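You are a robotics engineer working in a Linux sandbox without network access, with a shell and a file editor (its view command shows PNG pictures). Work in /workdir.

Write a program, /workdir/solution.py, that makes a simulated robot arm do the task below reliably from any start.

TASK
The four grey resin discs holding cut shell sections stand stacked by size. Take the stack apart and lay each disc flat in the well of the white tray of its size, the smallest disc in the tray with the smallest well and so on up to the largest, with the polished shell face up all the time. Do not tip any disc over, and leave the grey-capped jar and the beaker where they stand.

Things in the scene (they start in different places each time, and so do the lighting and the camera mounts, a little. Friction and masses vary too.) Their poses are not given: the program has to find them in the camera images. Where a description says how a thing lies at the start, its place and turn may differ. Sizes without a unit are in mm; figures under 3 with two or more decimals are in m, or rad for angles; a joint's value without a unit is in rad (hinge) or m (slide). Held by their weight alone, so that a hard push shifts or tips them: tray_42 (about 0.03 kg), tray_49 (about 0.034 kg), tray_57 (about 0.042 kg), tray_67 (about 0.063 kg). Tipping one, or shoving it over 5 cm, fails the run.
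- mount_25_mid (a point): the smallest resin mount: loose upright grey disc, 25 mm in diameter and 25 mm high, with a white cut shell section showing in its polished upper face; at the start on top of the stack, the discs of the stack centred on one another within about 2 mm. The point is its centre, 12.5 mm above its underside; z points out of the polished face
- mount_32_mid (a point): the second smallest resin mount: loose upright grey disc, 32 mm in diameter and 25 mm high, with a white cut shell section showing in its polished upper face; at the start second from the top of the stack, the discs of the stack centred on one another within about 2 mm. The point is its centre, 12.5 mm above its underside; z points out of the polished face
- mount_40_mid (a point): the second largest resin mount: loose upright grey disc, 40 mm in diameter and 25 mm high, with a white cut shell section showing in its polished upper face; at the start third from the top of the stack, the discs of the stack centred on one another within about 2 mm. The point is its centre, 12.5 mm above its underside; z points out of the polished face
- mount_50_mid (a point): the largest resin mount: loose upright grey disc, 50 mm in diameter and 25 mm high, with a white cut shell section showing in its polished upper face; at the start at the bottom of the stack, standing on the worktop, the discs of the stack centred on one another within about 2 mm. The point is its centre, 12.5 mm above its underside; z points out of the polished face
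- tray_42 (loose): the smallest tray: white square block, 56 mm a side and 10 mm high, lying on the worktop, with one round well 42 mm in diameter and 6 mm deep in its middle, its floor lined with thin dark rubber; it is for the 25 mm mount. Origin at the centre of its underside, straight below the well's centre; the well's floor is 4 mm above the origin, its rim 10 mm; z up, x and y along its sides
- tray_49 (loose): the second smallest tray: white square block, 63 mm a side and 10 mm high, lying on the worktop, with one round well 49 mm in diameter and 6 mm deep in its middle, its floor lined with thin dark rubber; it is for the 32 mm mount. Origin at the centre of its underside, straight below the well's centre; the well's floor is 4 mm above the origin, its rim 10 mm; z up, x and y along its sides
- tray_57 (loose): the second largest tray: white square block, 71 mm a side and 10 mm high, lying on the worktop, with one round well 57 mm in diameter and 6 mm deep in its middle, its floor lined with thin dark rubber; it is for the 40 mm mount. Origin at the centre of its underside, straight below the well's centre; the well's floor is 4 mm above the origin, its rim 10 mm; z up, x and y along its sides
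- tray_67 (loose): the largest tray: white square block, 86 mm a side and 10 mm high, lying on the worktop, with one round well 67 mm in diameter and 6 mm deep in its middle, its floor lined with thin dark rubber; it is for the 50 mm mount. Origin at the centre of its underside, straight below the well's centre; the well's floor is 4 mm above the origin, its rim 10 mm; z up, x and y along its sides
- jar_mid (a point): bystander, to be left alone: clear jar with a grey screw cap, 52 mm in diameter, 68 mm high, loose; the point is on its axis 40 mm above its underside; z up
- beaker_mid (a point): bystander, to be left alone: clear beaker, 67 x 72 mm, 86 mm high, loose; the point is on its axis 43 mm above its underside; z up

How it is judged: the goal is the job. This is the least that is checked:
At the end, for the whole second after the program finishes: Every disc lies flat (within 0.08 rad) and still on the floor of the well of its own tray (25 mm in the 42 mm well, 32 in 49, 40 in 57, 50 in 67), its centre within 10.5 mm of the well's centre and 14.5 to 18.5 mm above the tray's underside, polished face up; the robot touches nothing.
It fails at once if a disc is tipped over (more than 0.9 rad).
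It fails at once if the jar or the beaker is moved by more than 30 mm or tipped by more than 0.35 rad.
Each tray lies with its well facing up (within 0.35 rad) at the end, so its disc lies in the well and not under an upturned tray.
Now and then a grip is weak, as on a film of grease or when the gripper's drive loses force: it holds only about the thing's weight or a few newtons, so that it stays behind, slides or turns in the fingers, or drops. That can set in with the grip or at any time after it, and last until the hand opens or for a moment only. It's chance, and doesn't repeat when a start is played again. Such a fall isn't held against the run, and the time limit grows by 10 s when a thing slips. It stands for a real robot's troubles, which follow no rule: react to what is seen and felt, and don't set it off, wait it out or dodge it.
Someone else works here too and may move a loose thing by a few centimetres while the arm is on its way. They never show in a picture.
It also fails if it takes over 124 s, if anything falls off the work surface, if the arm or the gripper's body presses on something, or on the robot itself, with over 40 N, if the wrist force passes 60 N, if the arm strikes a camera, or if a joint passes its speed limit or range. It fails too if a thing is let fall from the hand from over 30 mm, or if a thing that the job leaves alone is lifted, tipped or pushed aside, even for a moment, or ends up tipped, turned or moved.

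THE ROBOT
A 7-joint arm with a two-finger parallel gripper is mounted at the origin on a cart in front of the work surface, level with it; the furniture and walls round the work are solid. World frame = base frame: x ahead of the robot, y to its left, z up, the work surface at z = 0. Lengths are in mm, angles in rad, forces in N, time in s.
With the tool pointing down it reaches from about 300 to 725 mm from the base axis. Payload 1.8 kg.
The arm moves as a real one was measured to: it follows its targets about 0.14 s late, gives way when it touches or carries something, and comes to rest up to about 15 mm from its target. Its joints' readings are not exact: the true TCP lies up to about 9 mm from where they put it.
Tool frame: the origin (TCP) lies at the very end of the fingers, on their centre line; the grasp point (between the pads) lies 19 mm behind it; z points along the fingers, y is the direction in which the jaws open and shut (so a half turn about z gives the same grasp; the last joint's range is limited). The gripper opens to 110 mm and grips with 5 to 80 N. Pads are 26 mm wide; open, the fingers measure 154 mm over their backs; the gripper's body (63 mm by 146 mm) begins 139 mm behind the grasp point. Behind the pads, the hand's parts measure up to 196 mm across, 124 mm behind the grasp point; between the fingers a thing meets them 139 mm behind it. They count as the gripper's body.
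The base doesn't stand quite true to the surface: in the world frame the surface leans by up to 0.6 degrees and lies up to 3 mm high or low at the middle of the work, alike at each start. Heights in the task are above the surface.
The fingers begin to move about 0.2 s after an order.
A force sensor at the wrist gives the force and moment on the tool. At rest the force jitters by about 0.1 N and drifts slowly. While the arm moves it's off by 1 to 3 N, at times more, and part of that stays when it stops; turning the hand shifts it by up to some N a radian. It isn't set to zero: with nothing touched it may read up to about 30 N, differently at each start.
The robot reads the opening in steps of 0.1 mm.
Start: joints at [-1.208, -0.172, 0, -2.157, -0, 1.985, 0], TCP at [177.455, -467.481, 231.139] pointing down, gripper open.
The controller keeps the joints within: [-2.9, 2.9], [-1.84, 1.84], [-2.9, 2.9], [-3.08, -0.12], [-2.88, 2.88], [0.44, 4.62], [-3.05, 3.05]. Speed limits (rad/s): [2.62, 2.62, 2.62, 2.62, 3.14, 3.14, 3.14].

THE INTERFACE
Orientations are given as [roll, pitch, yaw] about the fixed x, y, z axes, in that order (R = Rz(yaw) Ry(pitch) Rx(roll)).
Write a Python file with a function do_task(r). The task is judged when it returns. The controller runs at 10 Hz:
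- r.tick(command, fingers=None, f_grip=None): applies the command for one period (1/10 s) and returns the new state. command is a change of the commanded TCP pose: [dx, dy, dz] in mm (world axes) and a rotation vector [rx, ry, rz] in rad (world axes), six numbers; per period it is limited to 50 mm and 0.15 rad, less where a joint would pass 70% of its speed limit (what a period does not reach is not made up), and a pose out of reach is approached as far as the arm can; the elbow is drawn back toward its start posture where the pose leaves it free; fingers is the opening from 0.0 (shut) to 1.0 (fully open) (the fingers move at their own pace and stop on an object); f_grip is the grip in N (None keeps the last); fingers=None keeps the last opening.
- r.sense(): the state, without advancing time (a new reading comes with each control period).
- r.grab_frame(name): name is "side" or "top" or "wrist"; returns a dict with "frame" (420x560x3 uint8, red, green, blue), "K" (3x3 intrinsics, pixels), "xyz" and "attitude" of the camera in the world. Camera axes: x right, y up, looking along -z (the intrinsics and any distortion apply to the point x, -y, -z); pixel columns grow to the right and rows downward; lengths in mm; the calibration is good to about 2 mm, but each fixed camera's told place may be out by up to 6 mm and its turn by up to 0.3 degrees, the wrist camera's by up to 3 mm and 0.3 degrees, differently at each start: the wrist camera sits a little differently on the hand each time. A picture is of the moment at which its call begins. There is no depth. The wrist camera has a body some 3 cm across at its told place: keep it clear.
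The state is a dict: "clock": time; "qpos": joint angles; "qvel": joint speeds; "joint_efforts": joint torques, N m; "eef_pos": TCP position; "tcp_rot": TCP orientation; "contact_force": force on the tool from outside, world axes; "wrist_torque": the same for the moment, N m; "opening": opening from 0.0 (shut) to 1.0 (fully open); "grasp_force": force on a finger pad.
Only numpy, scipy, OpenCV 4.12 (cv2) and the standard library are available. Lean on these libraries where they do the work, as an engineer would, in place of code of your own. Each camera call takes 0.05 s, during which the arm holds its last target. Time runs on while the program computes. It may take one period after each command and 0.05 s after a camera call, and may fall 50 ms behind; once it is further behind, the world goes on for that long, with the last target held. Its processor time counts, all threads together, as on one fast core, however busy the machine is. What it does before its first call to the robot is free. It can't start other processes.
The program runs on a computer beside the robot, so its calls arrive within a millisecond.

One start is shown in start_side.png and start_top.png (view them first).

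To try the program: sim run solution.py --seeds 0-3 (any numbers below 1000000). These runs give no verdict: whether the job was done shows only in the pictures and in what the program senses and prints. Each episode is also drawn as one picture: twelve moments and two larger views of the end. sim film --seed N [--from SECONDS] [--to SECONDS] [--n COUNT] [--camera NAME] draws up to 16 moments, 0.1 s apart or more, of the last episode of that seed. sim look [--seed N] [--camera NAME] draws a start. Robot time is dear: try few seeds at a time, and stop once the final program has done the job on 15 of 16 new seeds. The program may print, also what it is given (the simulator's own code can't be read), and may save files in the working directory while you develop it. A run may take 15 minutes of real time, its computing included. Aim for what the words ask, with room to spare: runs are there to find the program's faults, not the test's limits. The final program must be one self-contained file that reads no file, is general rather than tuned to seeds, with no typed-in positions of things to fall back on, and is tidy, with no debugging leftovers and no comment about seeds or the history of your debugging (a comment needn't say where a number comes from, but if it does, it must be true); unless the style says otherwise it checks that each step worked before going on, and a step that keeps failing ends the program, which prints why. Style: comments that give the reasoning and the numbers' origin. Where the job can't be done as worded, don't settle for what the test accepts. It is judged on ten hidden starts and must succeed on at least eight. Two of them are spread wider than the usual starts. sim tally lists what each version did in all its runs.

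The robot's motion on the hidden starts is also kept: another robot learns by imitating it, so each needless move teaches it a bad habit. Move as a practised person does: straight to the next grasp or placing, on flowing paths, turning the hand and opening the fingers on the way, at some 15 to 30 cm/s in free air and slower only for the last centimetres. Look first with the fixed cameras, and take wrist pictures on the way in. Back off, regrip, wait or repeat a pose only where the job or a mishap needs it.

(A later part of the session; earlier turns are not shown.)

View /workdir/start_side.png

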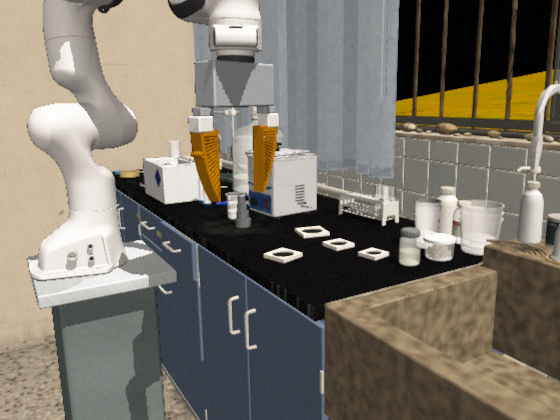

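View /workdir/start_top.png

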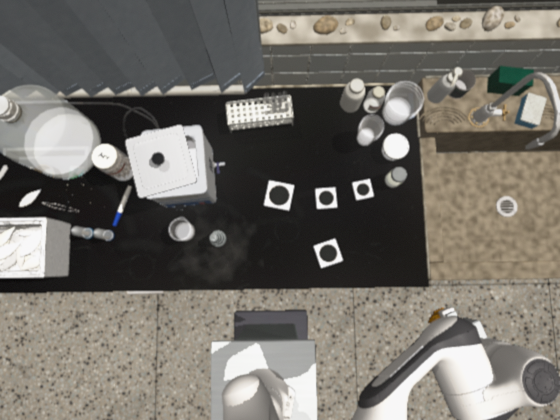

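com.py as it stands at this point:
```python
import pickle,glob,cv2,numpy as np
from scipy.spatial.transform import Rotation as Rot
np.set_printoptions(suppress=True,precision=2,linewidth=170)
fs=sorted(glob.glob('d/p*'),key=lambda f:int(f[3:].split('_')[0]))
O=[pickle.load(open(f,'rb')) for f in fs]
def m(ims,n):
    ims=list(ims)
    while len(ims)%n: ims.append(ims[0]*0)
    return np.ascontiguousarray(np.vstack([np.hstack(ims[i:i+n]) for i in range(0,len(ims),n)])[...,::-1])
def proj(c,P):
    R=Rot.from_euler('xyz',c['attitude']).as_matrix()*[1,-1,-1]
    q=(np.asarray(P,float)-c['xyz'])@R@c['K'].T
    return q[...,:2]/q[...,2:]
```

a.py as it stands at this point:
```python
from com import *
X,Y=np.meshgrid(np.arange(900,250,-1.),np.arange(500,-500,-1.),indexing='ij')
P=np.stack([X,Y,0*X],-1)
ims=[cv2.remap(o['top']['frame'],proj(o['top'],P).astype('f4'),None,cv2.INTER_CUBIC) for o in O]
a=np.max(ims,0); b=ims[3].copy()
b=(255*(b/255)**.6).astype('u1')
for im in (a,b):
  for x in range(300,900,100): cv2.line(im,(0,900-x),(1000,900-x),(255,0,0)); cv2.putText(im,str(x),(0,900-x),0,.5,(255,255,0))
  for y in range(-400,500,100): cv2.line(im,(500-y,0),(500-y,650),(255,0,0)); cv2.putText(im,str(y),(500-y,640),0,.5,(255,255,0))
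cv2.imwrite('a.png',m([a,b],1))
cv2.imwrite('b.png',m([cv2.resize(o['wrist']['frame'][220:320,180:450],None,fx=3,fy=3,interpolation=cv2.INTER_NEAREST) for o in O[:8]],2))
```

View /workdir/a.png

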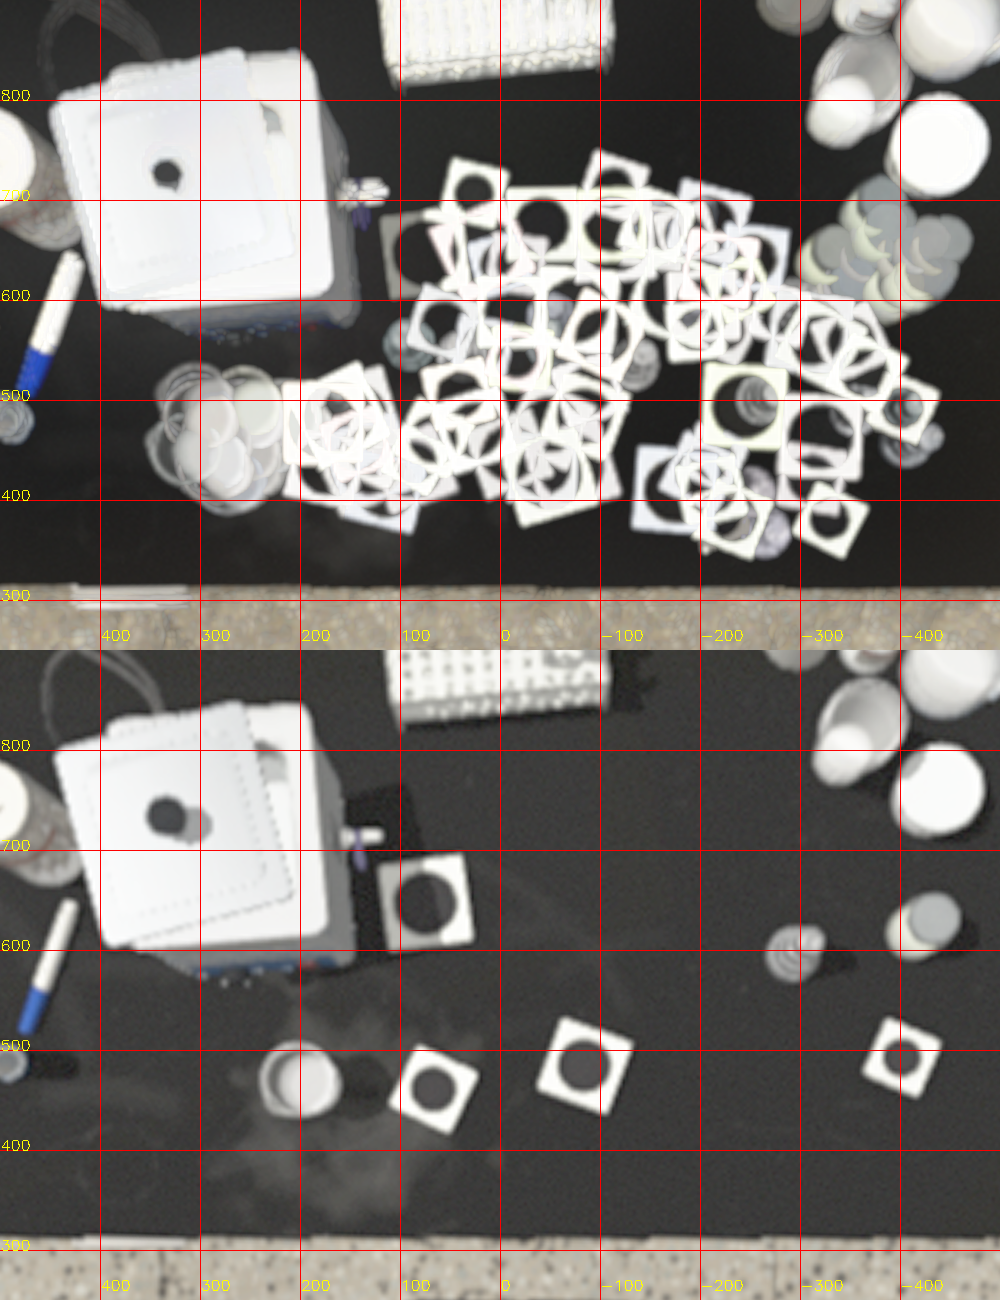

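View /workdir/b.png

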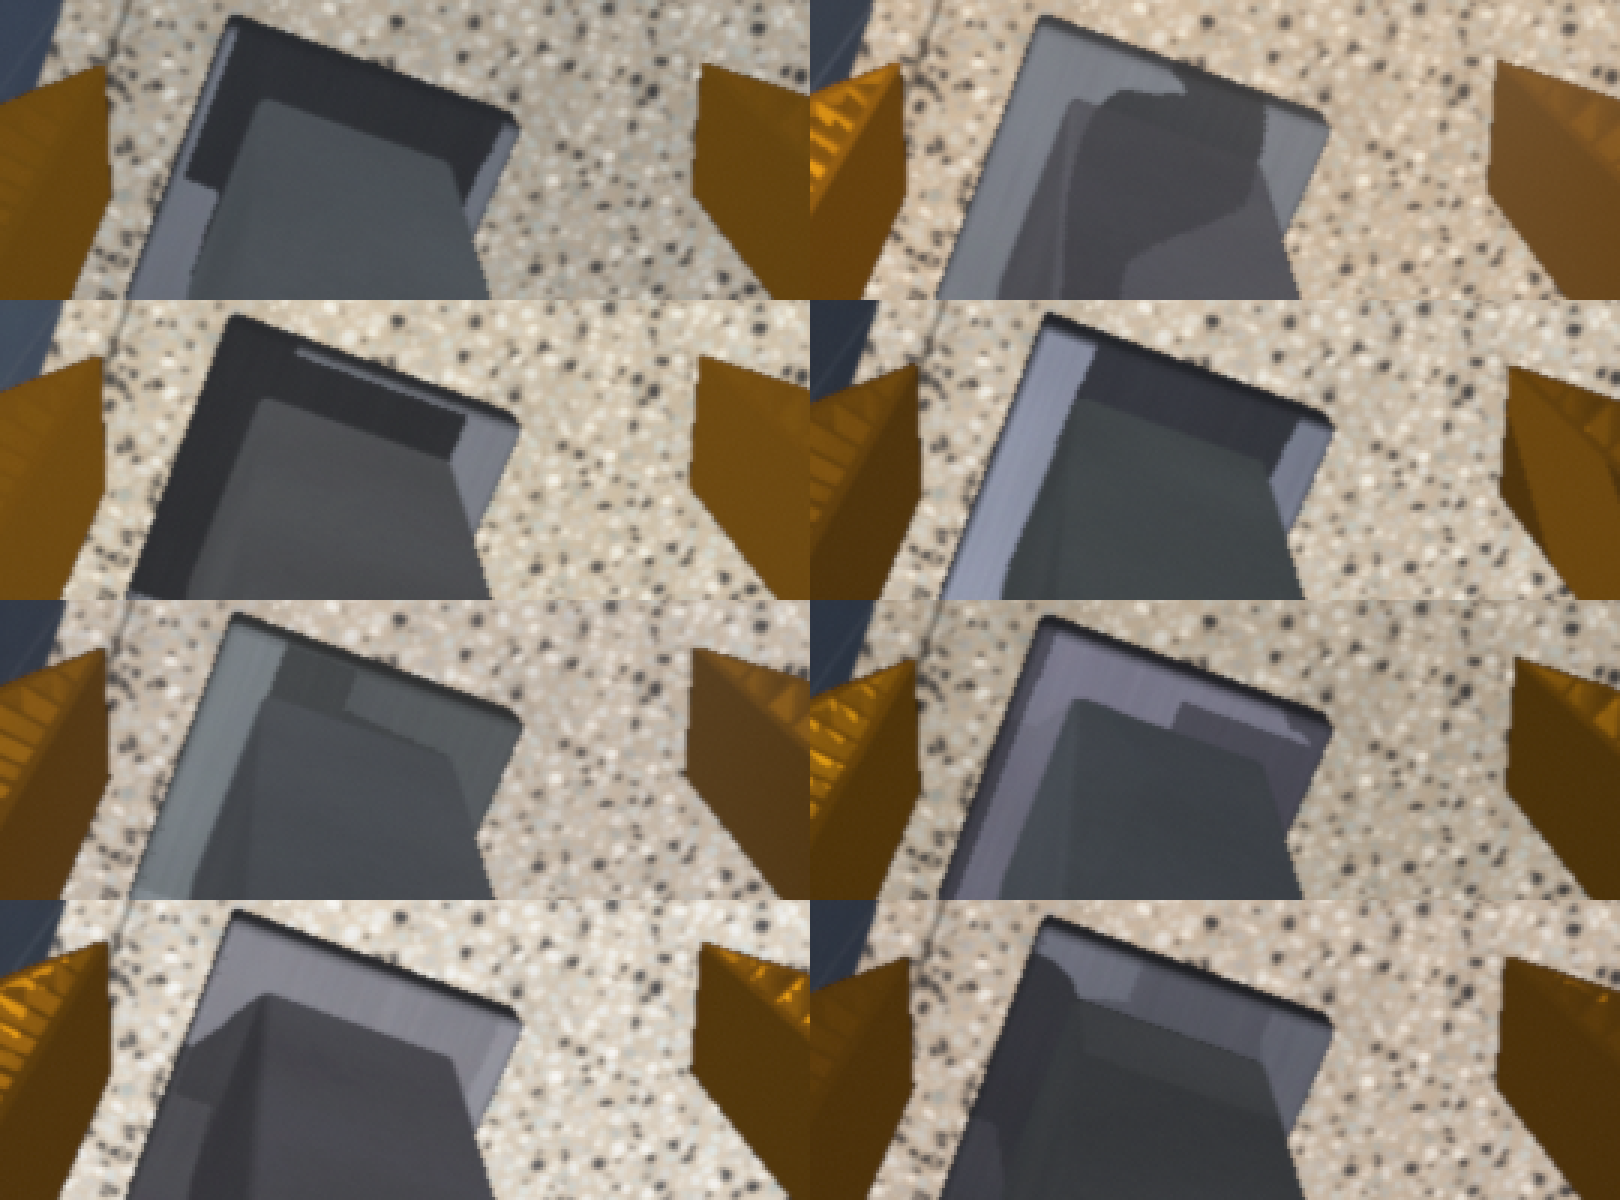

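```bash
cd /workdir; cat > probe2.py <<'E'
import numpy as np, pickle, cv2
from scipy.spatial.transform import Rotation as Rot
def do_task(r):
    log=[];fr=[]
    s=r.sense(); cmd=s['eef_pos'].copy(); yaw=s['tcp_rot'][2]
    fr.append((s,r.grab_frame('top'),'top'));fr.append((s,r.grab_frame('wrist'),'w'))
    def go(p,y,T,f=None,pic=0,hold=0):
        nonlocal cmd,yaw,s
        p0=cmd.copy();y0=yaw;n=int(T*10)
        for i in range(1,n+1+hold):
            t=min(i/n,1);a=t**3*(10-15*t+6*t*t)
            q=p0+a*(np.array(p)-p0);yy=y0+a*(y-y0)
            s=r.tick(list(q-cmd)+[0,0,yy-yaw],f,15);cmd=q;yaw=yy
            log.append((s,cmd.copy(),yaw))
            if pic and i%pic==0: fr.append((r.sense(),r.grab_frame('wrist'),'w'))
    S=np.array(STACK);T=np.array(TRAY)
    go([*S,160],0,3,.5,4,10)
    go([*S,115],0,1,.5,4,10)
    go([*T,115],-.4,2,.25,4,10)
    go([*T,30],-.4,1.5,.25,4,10)
    go([*T,27],-.4,.1,.25,0,10)
    go([*(T+[3,0]),27],-.4,.1,0,0,10)
    go([*(T+[3,3]),27],-.4,.1,1,0,15)
    go([*T,130],-.4,1,.5,0,10)
    go([*S,130],1,2,.5,5,10)
    pickle.dump((log,fr),open('e1.pkl','wb'))
STACK=(528,-30);TRAY=(570,-155)
E
cat > a.py <<'E'
from com import *
o=O[0]['top']
R=Rot.from_euler('xyz',o['attitude']).as_matrix()*[1,-1,-1]
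for u,v in [(228,174),(287,153)]:
    d=R@np.linalg.inv(o['K'])@[u/1.5+130,v/1.5+90,1];print(o['xyz']+d*(20-o['xyz'][2])/d[2])
E
python3 a.py
```

```text
[552.94 -50.22  20.  ]
[ 598.01 -174.79   20.  ]
```

```bash
cd /workdir; sed -i 's/^STACK=.*/STACK=(550,-50);TRAY=(600,-175)/' probe2.py; sim run probe2.py --seeds 0; cat > a.py <<'E'
from com import *
log,fr=pickle.load(open('e1.pkl','rb'))
for s,c,y in log: print('%.2f'%s['clock'],c,s['eef_pos']-c,(Rot.from_euler('xyz',s['tcp_rot'])*Rot.from_euler('xyz',[np.pi,0,y]).inv()).as_rotvec()*100,s['contact_force'],'%.1f'%(s['opening']*110))
print(len(fr))
cv2.imwrite('a.png',m([f[1]['frame'] for f in fr[4:20]],4))
for s,c,n in fr[1:]:
    R=Rot.from_euler('xyz',s['tcp_rot'])
    print(s['clock'],R.inv().apply(c['xyz']-s['eef_pos']),(R.inv()*Rot.from_euler('xyz',c['attitude'])).as_euler('xyz')*100)
E
python3 a.py
```

View /workdir/a.png

```text
seed 0: ran (23.4 s)
  peaks (forces smoothed over 0.04 s; joint_speed as a share of its limit): {'wrist_N': 1.72, 'joint_speed': 0.34}
seed 0 drawn, picture: /workdir/pics/film_18_0.png
1 run
0.20 [ 177.56 -467.23  231.24] [-0.13 -0.15  0.03] [-0.04 -0.01 -0.04] [ 2.18  4.54 -7.85] 110.0
0.30 [ 178.43 -466.26  231.08] [-1.   -1.12  0.19] [-0.03 -0.01 -0.32] [ 2.28  4.57 -7.71] 110.0
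0.40 [ 180.62 -463.81  230.66] [-2.94 -3.45  0.58] [-0.03 -0.   -0.98] [ 2.    4.53 -7.29] 84.2
0.50 [ 184.59 -459.36  229.9 ] [-5.62 -6.95  0.87] [ 0.04  0.08 -1.94] [ 1.87  4.36 -7.31] 59.0
0.65 [ 190.66 -452.57  228.74] [ -7.18 -10.11   0.09] [ 0.38  0.34 -2.78] [ 1.66  5.18 -7.33] 55.2
0.75 [ 199.01 -443.21  227.14] [-10.63 -15.38  -0.39] [ 0.74  0.62 -4.24] [ 0.39  3.32 -6.77] 55.0
0.85 [ 209.74 -431.18  225.09] [-13.93 -20.49  -1.04] [ 1.18  1.04 -5.56] [ 1.84  2.79 -7.45] 55.0
0.95 [ 222.84 -416.51  222.58] [-16.93 -25.25  -1.19] [ 1.42  1.49 -6.67] [ 1.05  2.81 -8.55] 55.0
1.10 [ 238.19 -399.31  219.64] [-15.44 -24.63  -1.24] [ 1.28  2.09 -6.55] [ 2.05  4.22 -7.98] 55.0
1.20 [ 255.62 -379.78  216.31] [-20.63 -30.73   0.35] [ 1.17  2.15 -8.15] [ 2.56  5.11 -8.1 ] 55.0
1.30 [ 274.89 -358.19  212.62] [-23.99 -35.18   1.53] [ 1.14  2.08 -9.34] [-0.46  3.5  -7.95] 55.0
1.40 [ 295.7  -334.89  208.64] [-25.4  -37.6    2.27] [  1.08   2.03 -10.2 ] [ 1.55  6.05 -8.32] 55.0
1.55 [ 317.69 -310.25  204.44] [-19.44 -30.12   1.42] [ 0.8   2.17 -8.89] [ 1.68  5.66 -7.18] 55.0
1.65 [ 340.5  -284.7   200.07] [-25.2  -35.74   2.58] [  0.61   2.11 -10.5 ] [ 1.45  5.02 -5.79] 55.0
1.75 [ 363.72 -258.69  195.63] [-28.25 -39.01   3.26] [  0.45   1.94 -11.35] [ 1.17  5.06 -8.06] 55.0
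1.85 [ 386.93 -232.68  191.19] [-29.34 -39.07   4.14] [  0.07   1.73 -11.66] [ 2.94  3.51 -8.76] 55.0
2.00 [ 409.74 -207.13  186.83] [-24.17 -27.18   5.41] [-0.8   1.43 -9.13] [ 2.03  4.65 -7.28] 55.0
2.10 [ 431.73 -182.49  182.62] [-30.88 -31.63   7.8 ] [ -1.56   1.05 -10.38] [ 0.97  4.13 -5.74] 55.0
2.20 [ 452.54 -159.19  178.64] [-35.15 -32.95   7.68] [ -2.07   0.57 -10.74] [-0.72  3.29 -7.28] 55.0
2.30 [ 471.81 -137.6   174.96] [-36.12 -30.16   6.58] [ -2.02   0.19 -10.52] [ 1.21  5.99 -6.51] 55.0
2.45 [ 489.24 -118.07  171.62] [-28.21 -16.6    3.88] [-1.03 -0.14 -8.07] [ 1.25  6.02 -8.4 ] 55.0
2.55 [ 504.6  -100.87  168.69] [-29.37 -17.35   3.95] [-0.35 -0.28 -8.59] [ 0.9   4.26 -7.79] 55.0
2.65 [517.69 -86.2  166.18] [-28.32 -17.08   4.03] [-0.13 -0.34 -8.24] [ 1.83  4.07 -7.41] 55.0
2.75 [528.42 -74.17 164.13] [-25.48 -14.38   3.61] [ 0.02 -0.31 -7.3 ] [ 2.34  5.77 -9.22] 55.0
2.90 [536.78 -64.81 162.53] [-18.04  -5.78   1.36] [ 0.48 -0.12 -5.01] [ 2.07  3.88 -7.37] 55.0
3.00 [542.84 -58.02 161.37] [-16.65  -5.18   0.49] [ 0.55 -0.01 -4.66] [ 0.64  2.56 -7.26] 55.0
3.10 [546.81 -53.57 160.61] [-14.03  -2.98  -0.18] [ 0.61 -0.   -3.97] [ 2.1   5.31 -7.37] 55.0
3.20 [549.   -51.12 160.19] [-10.91   0.18  -0.77] [ 0.72 -0.04 -3.17] [ 1.11  3.91 -7.8 ] 55.0
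3.35 [549.87 -50.15 160.03] [-7.03  3.74 -1.63] [ 0.87 -0.08 -2.27] [ 1.17  3.81 -7.51] 55.0
3.45 [550. -50. 160.] [-5.83  4.15 -1.92] [ 0.92 -0.1  -2.  ] [ 1.07  4.21 -7.59] 55.0
3.55 [550. -50. 160.] [-5.29  3.82 -1.96] [ 0.93 -0.12 -1.88] [ 1.25  3.95 -7.84] 55.0
3.65 [550. -50. 160.] [-5.13  3.27 -1.86] [ 0.9  -0.14 -1.84] [ 0.91  4.12 -7.9 ] 55.0
3.80 [550. -50. 160.] [-5.06  2.96 -1.83] [ 0.85 -0.15 -1.8 ] [ 1.07  4.13 -7.83] 55.0
3.90 [550. -50. 160.] [-5.06  2.94 -1.86] [ 0.83 -0.14 -1.78] [ 1.11  3.92 -7.95] 55.0
4.00 [550. -50. 160.] [-5.07  2.91 -1.91] [ 0.8  -0.13 -1.77] [ 0.8   4.32 -7.92] 55.0
4.10 [550. -50. 160.] [-5.07  2.86 -1.94] [ 0.77 -0.13 -1.75] [ 1.02  4.04 -7.78] 55.0
4.25 [550. -50. 160.] [-5.05  2.8  -1.96] [ 0.73 -0.12 -1.73] [ 1.1   4.24 -7.69] 55.0
4.35 [550. -50. 160.] [-5.05  2.71 -1.98] [ 0.71 -0.12 -1.72] [ 1.1   4.03 -7.79] 55.0
4.45 [550. -50. 160.] [-5.05  2.59 -2.  ] [ 0.68 -0.11 -1.71] [ 1.12  4.35 -7.89] 55.0
4.55 [550. -50. 160.] [-5.04  2.5  -2.01] [ 0.65 -0.11 -1.7 ] [ 1.23  4.37 -7.72] 55.0
4.70 [550.   -50.   159.61] [-5.04  2.44 -1.66] [ 0.62 -0.1  -1.68] [ 0.95  4.29 -7.7 ] 55.0
4.80 [550.   -50.   157.39] [-5.07  2.4   0.47] [ 0.6  -0.08 -1.68] [ 1.1   4.18 -7.92] 55.0
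4.90 [550.   -50.   152.66] [-5.3   2.43  4.45] [ 0.62  0.05 -1.68] [ 1.29  4.02 -7.35] 55.0
5.00 [550.   -50.   145.72] [-5.04  2.6   9.22] [ 0.71  0.19 -1.67] [ 1.3   3.83 -7.12] 55.0
5.15 [550.  -50.  137.5] [-3.07  3.03 11.1 ] [ 0.97  0.27 -1.65] [-0.16  3.69 -8.24] 55.0
5.25 [550.   -50.   129.28] [-1.43  3.28 13.38] [ 1.17  0.25 -1.65] [ 1.26  2.7  -6.87] 55.0
5.35 [550.   -50.   122.34] [-0.42  3.32 12.63] [ 1.29  0.25 -1.61] [ 1.51  4.24 -6.7 ] 55.0
5.45 [550.   -50.   117.61] [-0.28  3.36  9.18] [ 1.38  0.39 -1.55] [ 0.89  3.96 -7.5 ] 55.0
5.60 [550.   -50.   115.39] [-0.72  3.57  2.38] [ 1.48  0.71 -1.48] [ 0.93  4.08 -7.89] 55.0
5.70 [550. -50. 115.] [-0.69  3.61  0.26] [ 1.5   0.78 -1.48] [ 1.09  4.02 -7.86] 55.0
5.80 [550. -50. 115.] [-0.57  3.52 -0.23] [ 1.46  0.78 -1.48] [ 1.24  4.1  -7.57] 55.0
5.90 [550. -50. 115.] [-0.38  3.42 -0.23] [ 1.39  0.73 -1.47] [ 1.31  4.01 -7.54] 55.0
6.05 [550. -50. 115.] [-0.32  3.35 -0.28] [ 1.32  0.72 -1.45] [ 1.21  4.04 -7.54] 55.0
6.15 [550. -50. 115.] [-0.33  3.23 -0.31] [ 1.27  0.73 -1.45] [ 1.37  4.11 -7.69] 55.0
6.25 [550. -50. 115.] [-0.34  3.08 -0.36] [ 1.22  0.73 -1.46] [ 1.13  4.14 -7.63] 55.0
6.35 [550. -50. 115.] [-0.35  2.94 -0.39] [ 1.17  0.74 -1.47] [ 1.27  4.22 -7.48] 55.0
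6.50 [550. -50. 115.] [-0.35  2.81 -0.44] [ 1.11  0.75 -1.47] [ 1.29  4.33 -7.6 ] 55.0
6.60 [550. -50. 115.] [-0.35  2.71 -0.46] [ 1.07  0.75 -1.47] [ 1.25  4.06 -7.62] 55.0
6.70 [550. -50. 115.] [-0.37  2.59 -0.5 ] [ 1.02  0.76 -1.47] [ 1.41  4.23 -7.54] 55.0
6.80 [550. -50. 115.] [-0.38  2.48 -0.53] [ 0.98  0.76 -1.48] [ 1.19  4.26 -7.49] 55.0
6.95 [550.06 -50.14 115.  ] [-0.44  2.51 -0.56] [ 0.92  0.77 -1.43] [ 1.1   4.38 -7.44] 55.0
7.05 [550.43 -51.07 115.  ] [-0.8   3.22 -0.57] [ 0.89  0.76 -1.16] [ 1.25  4.09 -7.53] 55.0
7.15 [551.33 -53.33 115.  ] [-1.7   4.74 -0.58] [ 0.85  0.75 -0.55] [ 1.28  4.72 -7.33] 34.2
7.25 [552.9  -57.24 115.  ] [-3.28  6.81 -0.58] [0.79 0.7  0.39] [ 1.06  4.78 -8.24] 28.3
7.40 [555.18 -62.94 115.  ] [-5.69  7.68 -0.55] [0.7  0.61 1.38] [ 1.13  4.69 -6.96] 27.5
7.50 [558.15 -70.38 115.  ] [-8.73 10.61 -0.53] [0.61 0.51 2.98] [ 0.97  4.76 -7.51] 27.5
7.60 [561.76 -79.4  115.  ] [-11.67  13.19  -0.39] [0.51 0.4  4.55] [ 0.88  4.85 -8.36] 27.5
7.70 [565.87 -89.68 115.  ] [-13.15  15.28  -0.03] [0.38 0.14 5.59] [ 0.71  5.02 -8.45] 27.5
7.85 [ 570.34 -100.86  115.  ] [-11.67  13.67  -0.03] [ 0.14 -0.31  5.63] [ 1.71  4.5  -7.28] 27.5
7.95 [ 575.  -112.5  115. ] [-11.83  17.1   -0.38] [-0.04 -0.6   6.51] [ 0.65  5.   -7.26] 27.5
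8.05 [ 579.66 -124.14  115.  ] [-11.49  18.98  -0.64] [-0.28 -0.84  6.94] [ 0.83  5.33 -8.67] 27.5
8.15 [ 584.13 -135.32  115.  ] [-11.3   18.87  -0.78] [-0.51 -0.88  7.02] [-0.01  3.75 -7.93] 27.5
8.30 [ 588.24 -145.6   115.  ] [-9.37 12.8  -1.17] [-0.8  -0.8   5.96] [ 2.1   3.73 -7.66] 27.5
8.40 [ 591.85 -154.61  115.  ] [-9.68 12.91 -1.46] [-0.96 -0.69  6.06] [ 1.36  3.94 -6.77] 27.5
8.50 [ 594.82 -162.06  115.  ] [-9.34 11.77 -1.47] [-1.13 -0.6   5.71] [ 1.35  4.59 -7.73] 27.5
8.60 [ 597.1  -167.76  115.  ] [-8.45  9.36 -1.43] [-1.31 -0.53  5.12] [ 1.77  3.67 -8.21] 27.5
8.75 [ 598.67 -171.67  115.  ] [-6.29  4.19 -1.74] [-1.49 -0.44  3.92] [ 2.27  4.39 -7.55] 27.5
8.85 [ 599.57 -173.93  115.  ] [-5.52  3.05 -2.07] [-1.55 -0.37  3.5 ] [ 0.95  4.6  -8.37] 27.5
8.95 [ 599.94 -174.86  115.  ] [-4.57  1.81 -2.23] [-1.58 -0.33  2.98] [ 0.53  3.93 -7.93] 27.5
9.05 [ 600. -175.  115.] [-3.71  0.79 -2.29] [-1.59 -0.31  2.56] [ 1.1   3.9  -7.72] 27.5
9.20 [ 600. -175.  115.] [-3.15  0.3  -2.27] [-1.59 -0.29  2.3 ] [ 1.43  4.34 -7.88] 27.5
9.30 [ 600. -175.  115.] [-3.1   0.29 -2.21] [-1.59 -0.28  2.25] [ 1.41  4.39 -7.71] 27.5
9.40 [ 600. -175.  115.] [-3.11  0.29 -2.19] [-1.59 -0.28  2.22] [ 1.51  4.39 -7.68] 27.5
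9.50 [ 600. -175.  115.] [-3.11  0.3  -2.18] [-1.59 -0.28  2.21] [ 1.19  4.44 -7.78] 27.5
9.65 [ 600. -175.  115.] [-3.14  0.25 -2.18] [-1.59 -0.27  2.19] [ 1.38  4.24 -7.59] 27.5
9.75 [ 600. -175.  115.] [-3.15  0.18 -2.18] [-1.59 -0.27  2.17] [ 1.22  4.22 -7.66] 27.5
9.85 [ 600. -175.  115.] [-3.18  0.09 -2.18] [-1.59 -0.27  2.16] [ 1.51  4.47 -7.47] 27.5
9.95 [ 600. -175.  115.] [-3.21 -0.02 -2.19] [-1.59 -0.27  2.14] [ 1.4   4.47 -7.51] 27.5
10.10 [ 600. -175.  115.] [-3.25 -0.14 -2.18] [-1.59 -0.27  2.12] [ 1.35  4.28 -7.5 ] 27.5
10.20 [ 600. -175.  115.] [-3.26 -0.19 -2.18] [-1.59 -0.27  2.11] [ 1.36  4.36 -7.62] 27.5
10.30 [ 600.   -175.    114.77] [-3.28 -0.26 -1.95] [-1.59 -0.27  2.1 ] [ 1.43  4.25 -7.5 ] 27.5
10.40 [ 600.   -175.    113.37] [-3.31 -0.31 -0.61] [-1.59 -0.26  2.09] [ 1.3  4.5 -7.5] 27.5
10.50 [ 600.   -175.    110.08] [-3.54 -0.34  2.12] [-1.56 -0.18  2.08] [ 1.58  4.44 -7.05] 27.5
10.60 [ 600.   -175.    104.64] [-4.16 -0.25  5.8 ] [-1.49  0.1   2.07] [ 1.95  4.23 -7.02] 27.5
10.75 [ 600.   -175.     97.16] [-5.57  0.02  8.13] [-1.31  0.79  2.07] [ 1.08  3.85 -6.8 ] 27.5
10.85 [ 600.   -175.     88.02] [-4.88 -0.29 12.42] [-1.31  0.88  2.07] [ 0.94  3.79 -7.76] 27.5
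10.95 [ 600.  -175.    77.8] [-3.34 -0.86 15.63] [-1.36  0.85  2.08] [ 2.27  3.8  -7.3 ] 27.5
11.05 [ 600.  -175.    67.2] [-1.85 -1.41 16.85] [-1.41  0.82  2.1 ] [ 2.97  4.67 -7.09] 27.5
11.20 [ 600.   -175.     56.98] [-1.27 -1.73 11.6 ] [-1.39  1.05  2.13] [ 0.54  5.29 -8.38] 27.5
11.30 [ 600.   -175.     47.84] [-1.01 -1.85 11.78] [-1.39  1.1   2.14] [ 0.93  3.6  -7.16] 27.5
11.40 [ 600.   -175.     40.36] [-0.92 -1.9  10.72] [-1.41  1.09  2.15] [ 1.57  3.9  -8.09] 27.5
11.50 [ 600.   -175.     34.92] [-1.05 -1.87  8.23] [-1.4   1.13  2.16] [ 1.42  4.2  -9.52] 27.5
11.65 [ 600.   -175.     31.63] [-1.33 -1.8   2.85] [-1.37  1.27  2.16] [ 1.7   4.39 -7.27] 27.5
11.75 [ 600.   -175.     30.23] [-1.16 -1.84  1.31] [-1.36  1.29  2.15] [ 1.74  3.71 -7.75] 27.5
11.85 [ 600. -175.   30.] [-0.98 -1.85  0.18] [-1.36  1.27  2.15] [ 1.36  4.17 -7.67] 27.5
11.95 [ 600. -175.   30.] [-0.89 -1.84 -0.07] [-1.35  1.25  2.14] [ 1.81  4.3  -7.89] 27.5
12.10 [ 600. -175.   30.] [-0.75 -1.85 -0.04] [-1.34  1.2   2.13] [ 1.54  4.27 -7.86] 27.5
12.20 [ 600. -175.   30.] [-0.72 -1.82 -0.04] [-1.34  1.2   2.13] [ 1.73  4.4  -7.55] 27.5
12.30 [ 600. -175.   30.] [-0.72 -1.8  -0.04] [-1.32  1.19  2.13] [ 1.45  4.54 -7.86] 27.5
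12.40 [ 600. -175.   30.] [-0.71 -1.76 -0.04] [-1.31  1.19  2.12] [ 1.44  4.53 -7.56] 27.5
12.55 [ 600. -175.   30.] [-0.7  -1.73 -0.05] [-1.3   1.18  2.11] [ 1.6   4.42 -7.57] 27.5
12.65 [ 600. -175.   30.] [-0.69 -1.71 -0.04] [-1.29  1.18  2.11] [ 1.67  4.48 -7.6 ] 27.5
12.75 [ 600. -175.   30.] [-0.69 -1.68 -0.05] [-1.28  1.18  2.1 ] [ 1.39  4.38 -7.52] 27.5
12.85 [ 600. -175.   30.] [-0.68 -1.65 -0.05] [-1.27  1.18  2.1 ] [ 1.46  4.42 -7.64] 27.5
13.00 [ 600. -175.   30.] [-0.67 -1.62 -0.05] [-1.26  1.17  2.09] [ 1.67  4.39 -7.78] 27.5
13.10 [ 600. -175.   27.] [-0.62 -1.62  2.92] [-1.25  1.15  2.09] [ 1.67  4.59 -7.76] 27.5
13.20 [ 600. -175.   27.] [-0.53 -1.61  2.4 ] [-1.26  1.09  2.09] [ 1.54  4.52 -7.28] 27.5
13.30 [ 600. -175.   27.] [-0.65 -1.55  1.56] [-1.25  1.11  2.09] [ 1.66  4.15 -8.13] 27.5
13.40 [ 600. -175.   27.] [-0.73 -1.52  0.98] [-1.23  1.14  2.09] [ 1.35  4.37 -7.71] 27.5
13.50 [ 600. -175.   27.] [-0.74 -1.49  0.76] [-1.22  1.14  2.08] [ 1.32  4.44 -7.68] 27.5
13.60 [ 600. -175.   27.] [-0.71 -1.48  0.77] [-1.22  1.14  2.08] [ 1.16  4.37 -7.59] 27.5
13.70 [ 600. -175.   27.] [-0.7  -1.47  0.77] [-1.21  1.13  2.07] [ 1.41  4.45 -7.56] 27.5
13.80 [ 600. -175.   27.] [-0.69 -1.45  0.77] [-1.2   1.13  2.07] [ 1.14  4.3  -7.56] 27.5
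13.90 [ 600. -175.   27.] [-0.68 -1.43  0.76] [-1.2   1.13  2.07] [ 1.22  4.36 -7.47] 27.5
14.00 [ 600. -175.   27.] [-0.67 -1.41  0.77] [-1.19  1.12  2.07] [ 1.4   4.52 -7.53] 27.5
14.10 [ 600. -175.   27.] [-0.67 -1.4   0.76] [-1.18  1.12  2.06] [ 1.15  4.52 -7.35] 27.5
14.20 [ 603. -175.   27.] [-3.65 -1.32  0.76] [-1.18  1.12  2.06] [ 1.39  4.47 -7.67] 27.5
14.30 [ 603. -175.   27.] [-3.51 -0.98  0.73] [-1.16  1.1   2.05] [ 1.44  4.61 -7.56] 27.5
14.40 [ 603. -175.   27.] [-3.38 -0.61  0.68] [-1.14  1.09  2.05] [ 1.57  4.2  -7.78] 6.7
14.50 [ 603. -175.   27.] [-3.34 -0.45  0.63] [-1.13  1.09  2.05] [ 1.38  4.54 -7.57] 0.8
14.60 [ 603. -175.   27.] [-3.34 -0.44  0.61] [-1.13  1.09  2.05] [ 1.44  4.56 -7.49] 0.5
14.70 [ 603. -175.   27.] [-3.33 -0.42  0.61] [-1.13  1.09  2.05] [ 1.44  4.18 -7.4 ] 0.5
14.80 [ 603. -175.   27.] [-3.34 -0.43  0.6 ] [-1.13  1.09  2.05] [ 1.29  4.22 -7.71] 0.5
14.90 [ 603. -175.   27.] [-3.33 -0.43  0.62] [-1.13  1.09  2.05] [ 1.22  4.24 -7.58] 0.5
15.00 [ 603. -175.   27.] [-3.33 -0.43  0.62] [-1.13  1.09  2.05] [ 1.32  4.26 -7.7 ] 0.5
15.10 [ 603. -175.   27.] [-3.33 -0.43  0.61] [-1.13  1.09  2.04] [ 1.56  4.45 -7.58] 0.5
15.20 [ 603. -175.   27.] [-3.34 -0.43  0.61] [-1.13  1.09  2.04] [ 1.21  4.16 -7.66] 0.5
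15.30 [ 603. -172.   27.] [-3.28 -3.24  0.61] [-1.12  1.09  2.02] [ 1.3   4.06 -7.78] 0.5
15.40 [ 603. -172.   27.] [-2.96 -2.13  0.6 ] [-1.05  1.07  1.98] [ 1.42  4.2  -7.43] 0.5
15.50 [ 603. -172.   27.] [-2.63 -0.98  0.59] [-0.98  1.05  1.99] [ 1.58  4.18 -7.57] 26.3
15.60 [ 603. -172.   27.] [-2.5  -0.49  0.58] [-0.95  1.04  1.99] [ 1.49  3.95 -7.52] 66.2
15.70 [ 603. -172.   27.] [-2.48 -0.46  0.59] [-0.95  1.04  1.99] [ 1.37  4.26 -7.63] 101.8
15.80 [ 603. -172.   27.] [-2.49 -0.46  0.58] [-0.95  1.04  1.99] [ 1.43  4.34 -7.79] 109.0
15.90 [ 603. -172.   27.] [-2.49 -0.47  0.59] [-0.95  1.04  1.99] [ 1.6   4.24 -7.81] 109.9
16.00 [ 603. -172.   27.] [-2.49 -0.47  0.58] [-0.95  1.04  1.99] [ 1.6   4.26 -7.68] 109.9
16.10 [ 603. -172.   27.] [-2.49 -0.47  0.58] [-0.95  1.04  1.99] [ 1.76  4.34 -7.59] 110.0
16.20 [ 603. -172.   27.] [-2.49 -0.47  0.58] [-0.95  1.04  1.99] [ 1.52  4.23 -7.84] 110.0
16.30 [ 603. -172.   27.] [-2.49 -0.46  0.58] [-0.95  1.04  1.99] [ 1.63  4.17 -7.89] 110.0
16.40 [ 603. -172.   27.] [-2.49 -0.47  0.58] [-0.95  1.04  1.99] [ 1.31  4.2  -7.79] 110.0
16.50 [ 603. -172.   27.] [-2.48 -0.47  0.59] [-0.95  1.03  1.99] [ 1.49  4.34 -7.87] 110.0
16.60 [ 603. -172.   27.] [-2.49 -0.47  0.58] [-0.95  1.04  1.99] [ 1.49  4.21 -7.56] 110.0
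16.70 [ 603. -172.   27.] [-2.49 -0.47  0.58] [-0.95  1.04  1.99] [ 1.5   4.28 -7.76] 110.0
16.80 [ 603. -172.   27.] [-2.48 -0.46  0.58] [-0.95  1.04  1.99] [ 1.56  4.31 -7.52] 110.0
16.90 [ 602.97 -172.03   27.88] [-2.46 -0.44 -0.3 ] [-0.95  1.03  1.99] [ 1.58  4.46 -7.65] 110.0
17.00 [ 602.83 -172.17   32.97] [-2.31 -0.29 -5.38] [-0.95  1.04  1.99] [ 1.47  4.26 -7.61] 110.0
17.10 [ 602.51 -172.49   43.8 ] [ -1.71  -0.06 -15.97] [-0.97  0.98  1.99] [ 1.58  4.57 -7.94] 84.2
17.20 [ 602.05 -172.95   59.7 ] [  0.6   -0.14 -28.78] [-1.07  0.62  1.98] [ 1.79  3.9  -9.27] 59.0
17.30 [ 601.5 -173.5   78.5] [  2.33  -0.15 -38.18] [-1.07  0.59  1.92] [ 0.23  4.83 -9.28] 55.5
17.40 [ 600.95 -174.05   97.3 ] [  3.62  -0.28 -40.53] [-1.03  0.61  1.81] [ 0.79  4.58 -9.18] 55.1
17.50 [ 600.49 -174.51  113.2 ] [  4.51  -0.57 -35.56] [-1.03  0.46  1.66] [ 1.7   5.36 -8.  ] 55.0
17.60 [ 600.17 -174.83  124.03] [  4.69  -0.82 -25.61] [-1.08  0.16  1.52] [ 1.65  5.22 -8.63] 55.0
17.70 [ 600.03 -174.97  129.12] [  4.24  -0.93 -14.28] [-1.14 -0.17  1.41] [ 0.09  4.25 -6.55] 55.0
17.80 [ 600. -175.  130.] [ 3.55 -0.91 -5.66] [-1.18 -0.41  1.36] [ 1.74  4.33 -5.86] 55.0
17.90 [ 600. -175.  130.] [ 3.04 -0.8  -2.95] [-1.19 -0.45  1.35] [ 1.41  4.78 -7.17] 55.0
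18.00 [ 600. -175.  130.] [ 2.6  -0.67 -3.09] [-1.15 -0.32  1.35] [ 1.54  4.69 -7.73] 55.0
18.10 [ 600. -175.  130.] [ 2.4  -0.61 -3.14] [-1.13 -0.26  1.34] [ 1.68  4.29 -7.89] 55.0
18.20 [ 600. -175.  130.] [ 2.34 -0.6  -3.16] [-1.13 -0.25  1.35] [ 1.62  4.48 -7.79] 55.0
18.30 [ 600. -175.  130.] [ 2.33 -0.59 -3.16] [-1.13 -0.24  1.35] [ 1.93  4.34 -7.68] 55.0
18.40 [ 600. -175.  130.] [ 2.33 -0.59 -3.16] [-1.13 -0.24  1.34] [ 1.81  4.43 -7.82] 55.0
18.50 [ 600. -175.  130.] [ 2.33 -0.59 -3.16] [-1.13 -0.24  1.35] [ 1.56  4.2  -7.67] 55.0
18.60 [ 600. -175.  130.] [ 2.33 -0.59 -3.16] [-1.13 -0.24  1.35] [ 1.42  4.42 -7.52] 55.0
18.70 [ 600. -175.  130.] [ 2.33 -0.59 -3.17] [-1.13 -0.24  1.35] [ 1.8   4.37 -7.79] 55.0
18.80 [ 600. -175.  130.] [ 2.32 -0.6  -3.17] [-1.13 -0.24  1.34] [ 1.62  4.41 -8.07] 55.0
18.90 [ 599.94 -174.86  130.  ] [ 2.39 -0.74 -3.16] [-1.13 -0.24  1.18] [ 1.61  4.37 -7.88] 55.0
19.00 [ 599.57 -173.93  130.  ] [ 2.77 -1.65 -3.16] [-1.13 -0.25  0.15] [ 1.5   4.06 -7.65] 55.0
19.10 [ 598.67 -171.67  130.  ] [ 3.77 -3.45 -3.17] [-1.1  -0.26 -2.3 ] [ 1.59  4.01 -7.66] 55.0
19.20 [ 597.1  -167.76  130.  ] [ 5.79 -5.48 -3.2 ] [-1.01 -0.28 -5.37] [ 0.89  3.94 -7.09] 55.0
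19.30 [ 594.82 -162.06  130.  ] [ 8.71 -7.74 -3.5 ] [-0.84 -0.26 -8.31] [ 0.44  3.97 -7.45] 55.0
19.45 [ 591.85 -154.62  130.  ] [11.54 -8.07 -5.37] [ -0.46   0.06 -10.05] [ 0.74  4.81 -7.44] 55.0
19.55 [ 588.24 -145.6   130.  ] [ 13.72 -10.97  -6.9 ] [ -0.14   0.44 -13.43] [ 1.6   3.33 -8.74] 55.0
19.65 [ 584.13 -135.32  130.  ] [ 14.91 -12.75  -7.84] [  0.24   0.9  -16.04] [ 1.59  4.74 -7.79] 55.0
19.75 [ 579.66 -124.14  130.  ] [ 15.77 -13.37  -7.89] [  0.62   1.19 -17.96] [ 0.2   3.14 -7.41] 55.0
19.85 [ 575.  -112.5  130. ] [ 16.47 -13.23  -7.36] [  0.95   1.26 -19.2 ] [ 0.36  2.64 -9.1 ] 55.0
20.00 [ 570.34 -100.86  130.  ] [14.64 -8.62 -6.24] [  1.31   1.27 -16.93] [ 1.74  3.94 -8.31] 55.0
20.10 [565.87 -89.68 130.  ] [ 14.92 -10.57  -5.78] [  1.43   1.27 -18.43] [ 2.06  1.72 -8.12] 55.0
20.20 [561.76 -79.4  130.  ] [ 14.61 -11.12  -5.76] [  1.54   1.3  -18.21] [ 0.78  2.73 -6.92] 55.0
20.30 [558.15 -70.39 130.  ] [ 13.68 -10.23  -5.91] [  1.63   1.36 -16.91] [ 1.25  4.09 -7.52] 55.0
20.40 [555.18 -62.94 130.  ] [12.35 -8.43 -5.97] [  1.62   1.4  -14.88] [ 0.86  3.66 -7.2 ] 55.0
20.55 [552.9  -57.24 130.  ] [ 9.45 -3.47 -5.72] [  1.52   1.4  -10.32] [ 0.68  3.14 -7.95] 55.0
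20.65 [551.33 -53.33 130.  ] [ 8.6  -2.87 -5.55] [ 1.44  1.39 -8.88] [ 1.41  2.77 -7.99] 55.0
20.75 [550.43 -51.07 130.  ] [ 7.57 -1.71 -5.55] [ 1.36  1.37 -6.72] [ 0.19  3.06 -8.49] 55.0
20.85 [550.06 -50.14 130.  ] [ 6.55 -0.01 -5.62] [ 1.31  1.37 -4.56] [ 1.15  2.78 -7.05] 55.0
20.95 [550. -50. 130.] [ 5.78  1.62 -5.67] [ 1.27  1.36 -2.92] [ 0.74  2.92 -7.59] 55.0
21.10 [550. -50. 130.] [ 5.38  2.79 -5.73] [ 1.26  1.34 -1.9 ] [ 1.25  3.16 -7.43] 55.0
21.20 [550. -50. 130.] [ 5.38  2.85 -5.78] [ 1.24  1.34 -1.69] [ 1.22  3.1  -7.52] 55.0
21.30 [550. -50. 130.] [ 5.37  2.6  -5.8 ] [ 1.2   1.34 -1.62] [ 1.16  3.4  -7.75] 55.0
21.40 [550. -50. 130.] [ 5.36  2.32 -5.83] [ 1.16  1.34 -1.59] [ 1.24  3.34 -7.54] 55.0
21.50 [550. -50. 130.] [ 5.34  2.16 -5.87] [ 1.11  1.35 -1.57] [ 1.08  3.15 -7.76] 55.0
21.65 [550. -50. 130.] [ 5.34  2.06 -5.9 ] [ 1.05  1.35 -1.55] [ 1.24  3.44 -7.62] 55.0
21.75 [550. -50. 130.] [ 5.34  2.   -5.92] [ 1.02  1.35 -1.54] [ 1.13  3.58 -7.81] 55.0
21.85 [550. -50. 130.] [ 5.34  1.9  -5.94] [ 0.98  1.36 -1.53] [ 1.44  3.15 -7.48] 55.0
21.95 [550. -50. 130.] [ 5.33  1.79 -5.97] [ 0.93  1.36 -1.52] [ 1.12  3.14 -7.66] 55.0
22.05 [550. -50. 130.] [ 5.32  1.68 -5.99] [ 0.89  1.37 -1.51] [ 1.1   3.16 -7.51] 55.0
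36
0.0 [  77.43  -16.03 -221.19] [290.49  -0.05 157.06]
0.5 [  77.43  -16.02 -221.19] [290.48  -0.05 157.06]
0.95 [  77.42  -16.03 -221.19] [290.48  -0.05 157.06]
1.4 [  77.43  -16.03 -221.18] [290.48  -0.05 157.06]
1.85 [  77.42  -16.03 -221.19] [290.48  -0.05 157.06]
2.3 [  77.43  -16.03 -221.19] [290.48  -0.05 157.06]
2.75 [  77.42  -16.02 -221.19] [290.48  -0.05 157.06]
3.2 [  77.42  -16.03 -221.19] [290.48  -0.05 157.06]
3.65 [  77.42  -16.03 -221.19] [290.48  -0.05 157.06]
4.1 [  77.43  -16.03 -221.19] [290.49  -0.05 157.06]
4.55 [  77.43  -16.03 -221.19] [290.49  -0.05 157.06]
5.0 [  77.43  -16.03 -221.19] [290.49  -0.05 157.06]
5.45 [  77.43  -16.03 -221.19] [290.49  -0.05 157.06]
5.9 [  77.43  -16.03 -221.19] [290.49  -0.05 157.06]
6.35 [  77.43  -16.02 -221.19] [290.49  -0.05 157.06]
6.8 [  77.43  -16.03 -221.19] [290.49  -0.05 157.06]
7.25 [  77.43  -16.02 -221.19] [290.49  -0.05 157.06]
7.7 [  77.42  -16.03 -221.19] [290.48  -0.05 157.06]
8.15 [  77.42  -16.03 -221.18] [290.48  -0.05 157.06]
8.6 [  77.43  -16.03 -221.19] [290.49  -0.05 157.06]
9.05 [  77.43  -16.03 -221.19] [290.49  -0.05 157.06]
9.5 [  77.43  -16.01 -221.19] [290.49  -0.05 157.06]
9.95 [  77.42  -16.04 -221.19] [290.49  -0.05 157.06]
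10.6 [  77.43  -16.03 -221.19] [290.49  -0.05 157.06]
11.05 [  77.43  -16.03 -221.19] [290.49  -0.05 157.06]
11.5 [  77.43  -16.03 -221.2 ] [290.49  -0.05 157.06]
11.95 [  77.43  -16.02 -221.19] [290.49  -0.05 157.06]
12.4 [  77.43  -16.03 -221.19] [290.49  -0.05 157.06]
12.85 [  77.42  -16.03 -221.18] [290.48  -0.05 157.06]
19.3 [  77.43  -16.03 -221.19] [290.49  -0.05 157.06]
19.85 [  77.43  -16.02 -221.19] [290.49  -0.05 157.06]
20.4 [  77.42  -16.03 -221.19] [290.49  -0.05 157.06]
20.95 [  77.42  -16.02 -221.19] [290.48  -0.05 157.06]
21.5 [  77.42  -16.02 -221.19] [290.49  -0.05 157.06]
22.05 [  77.43  -16.03 -221.19] [290.48  -0.05 157.06]
```

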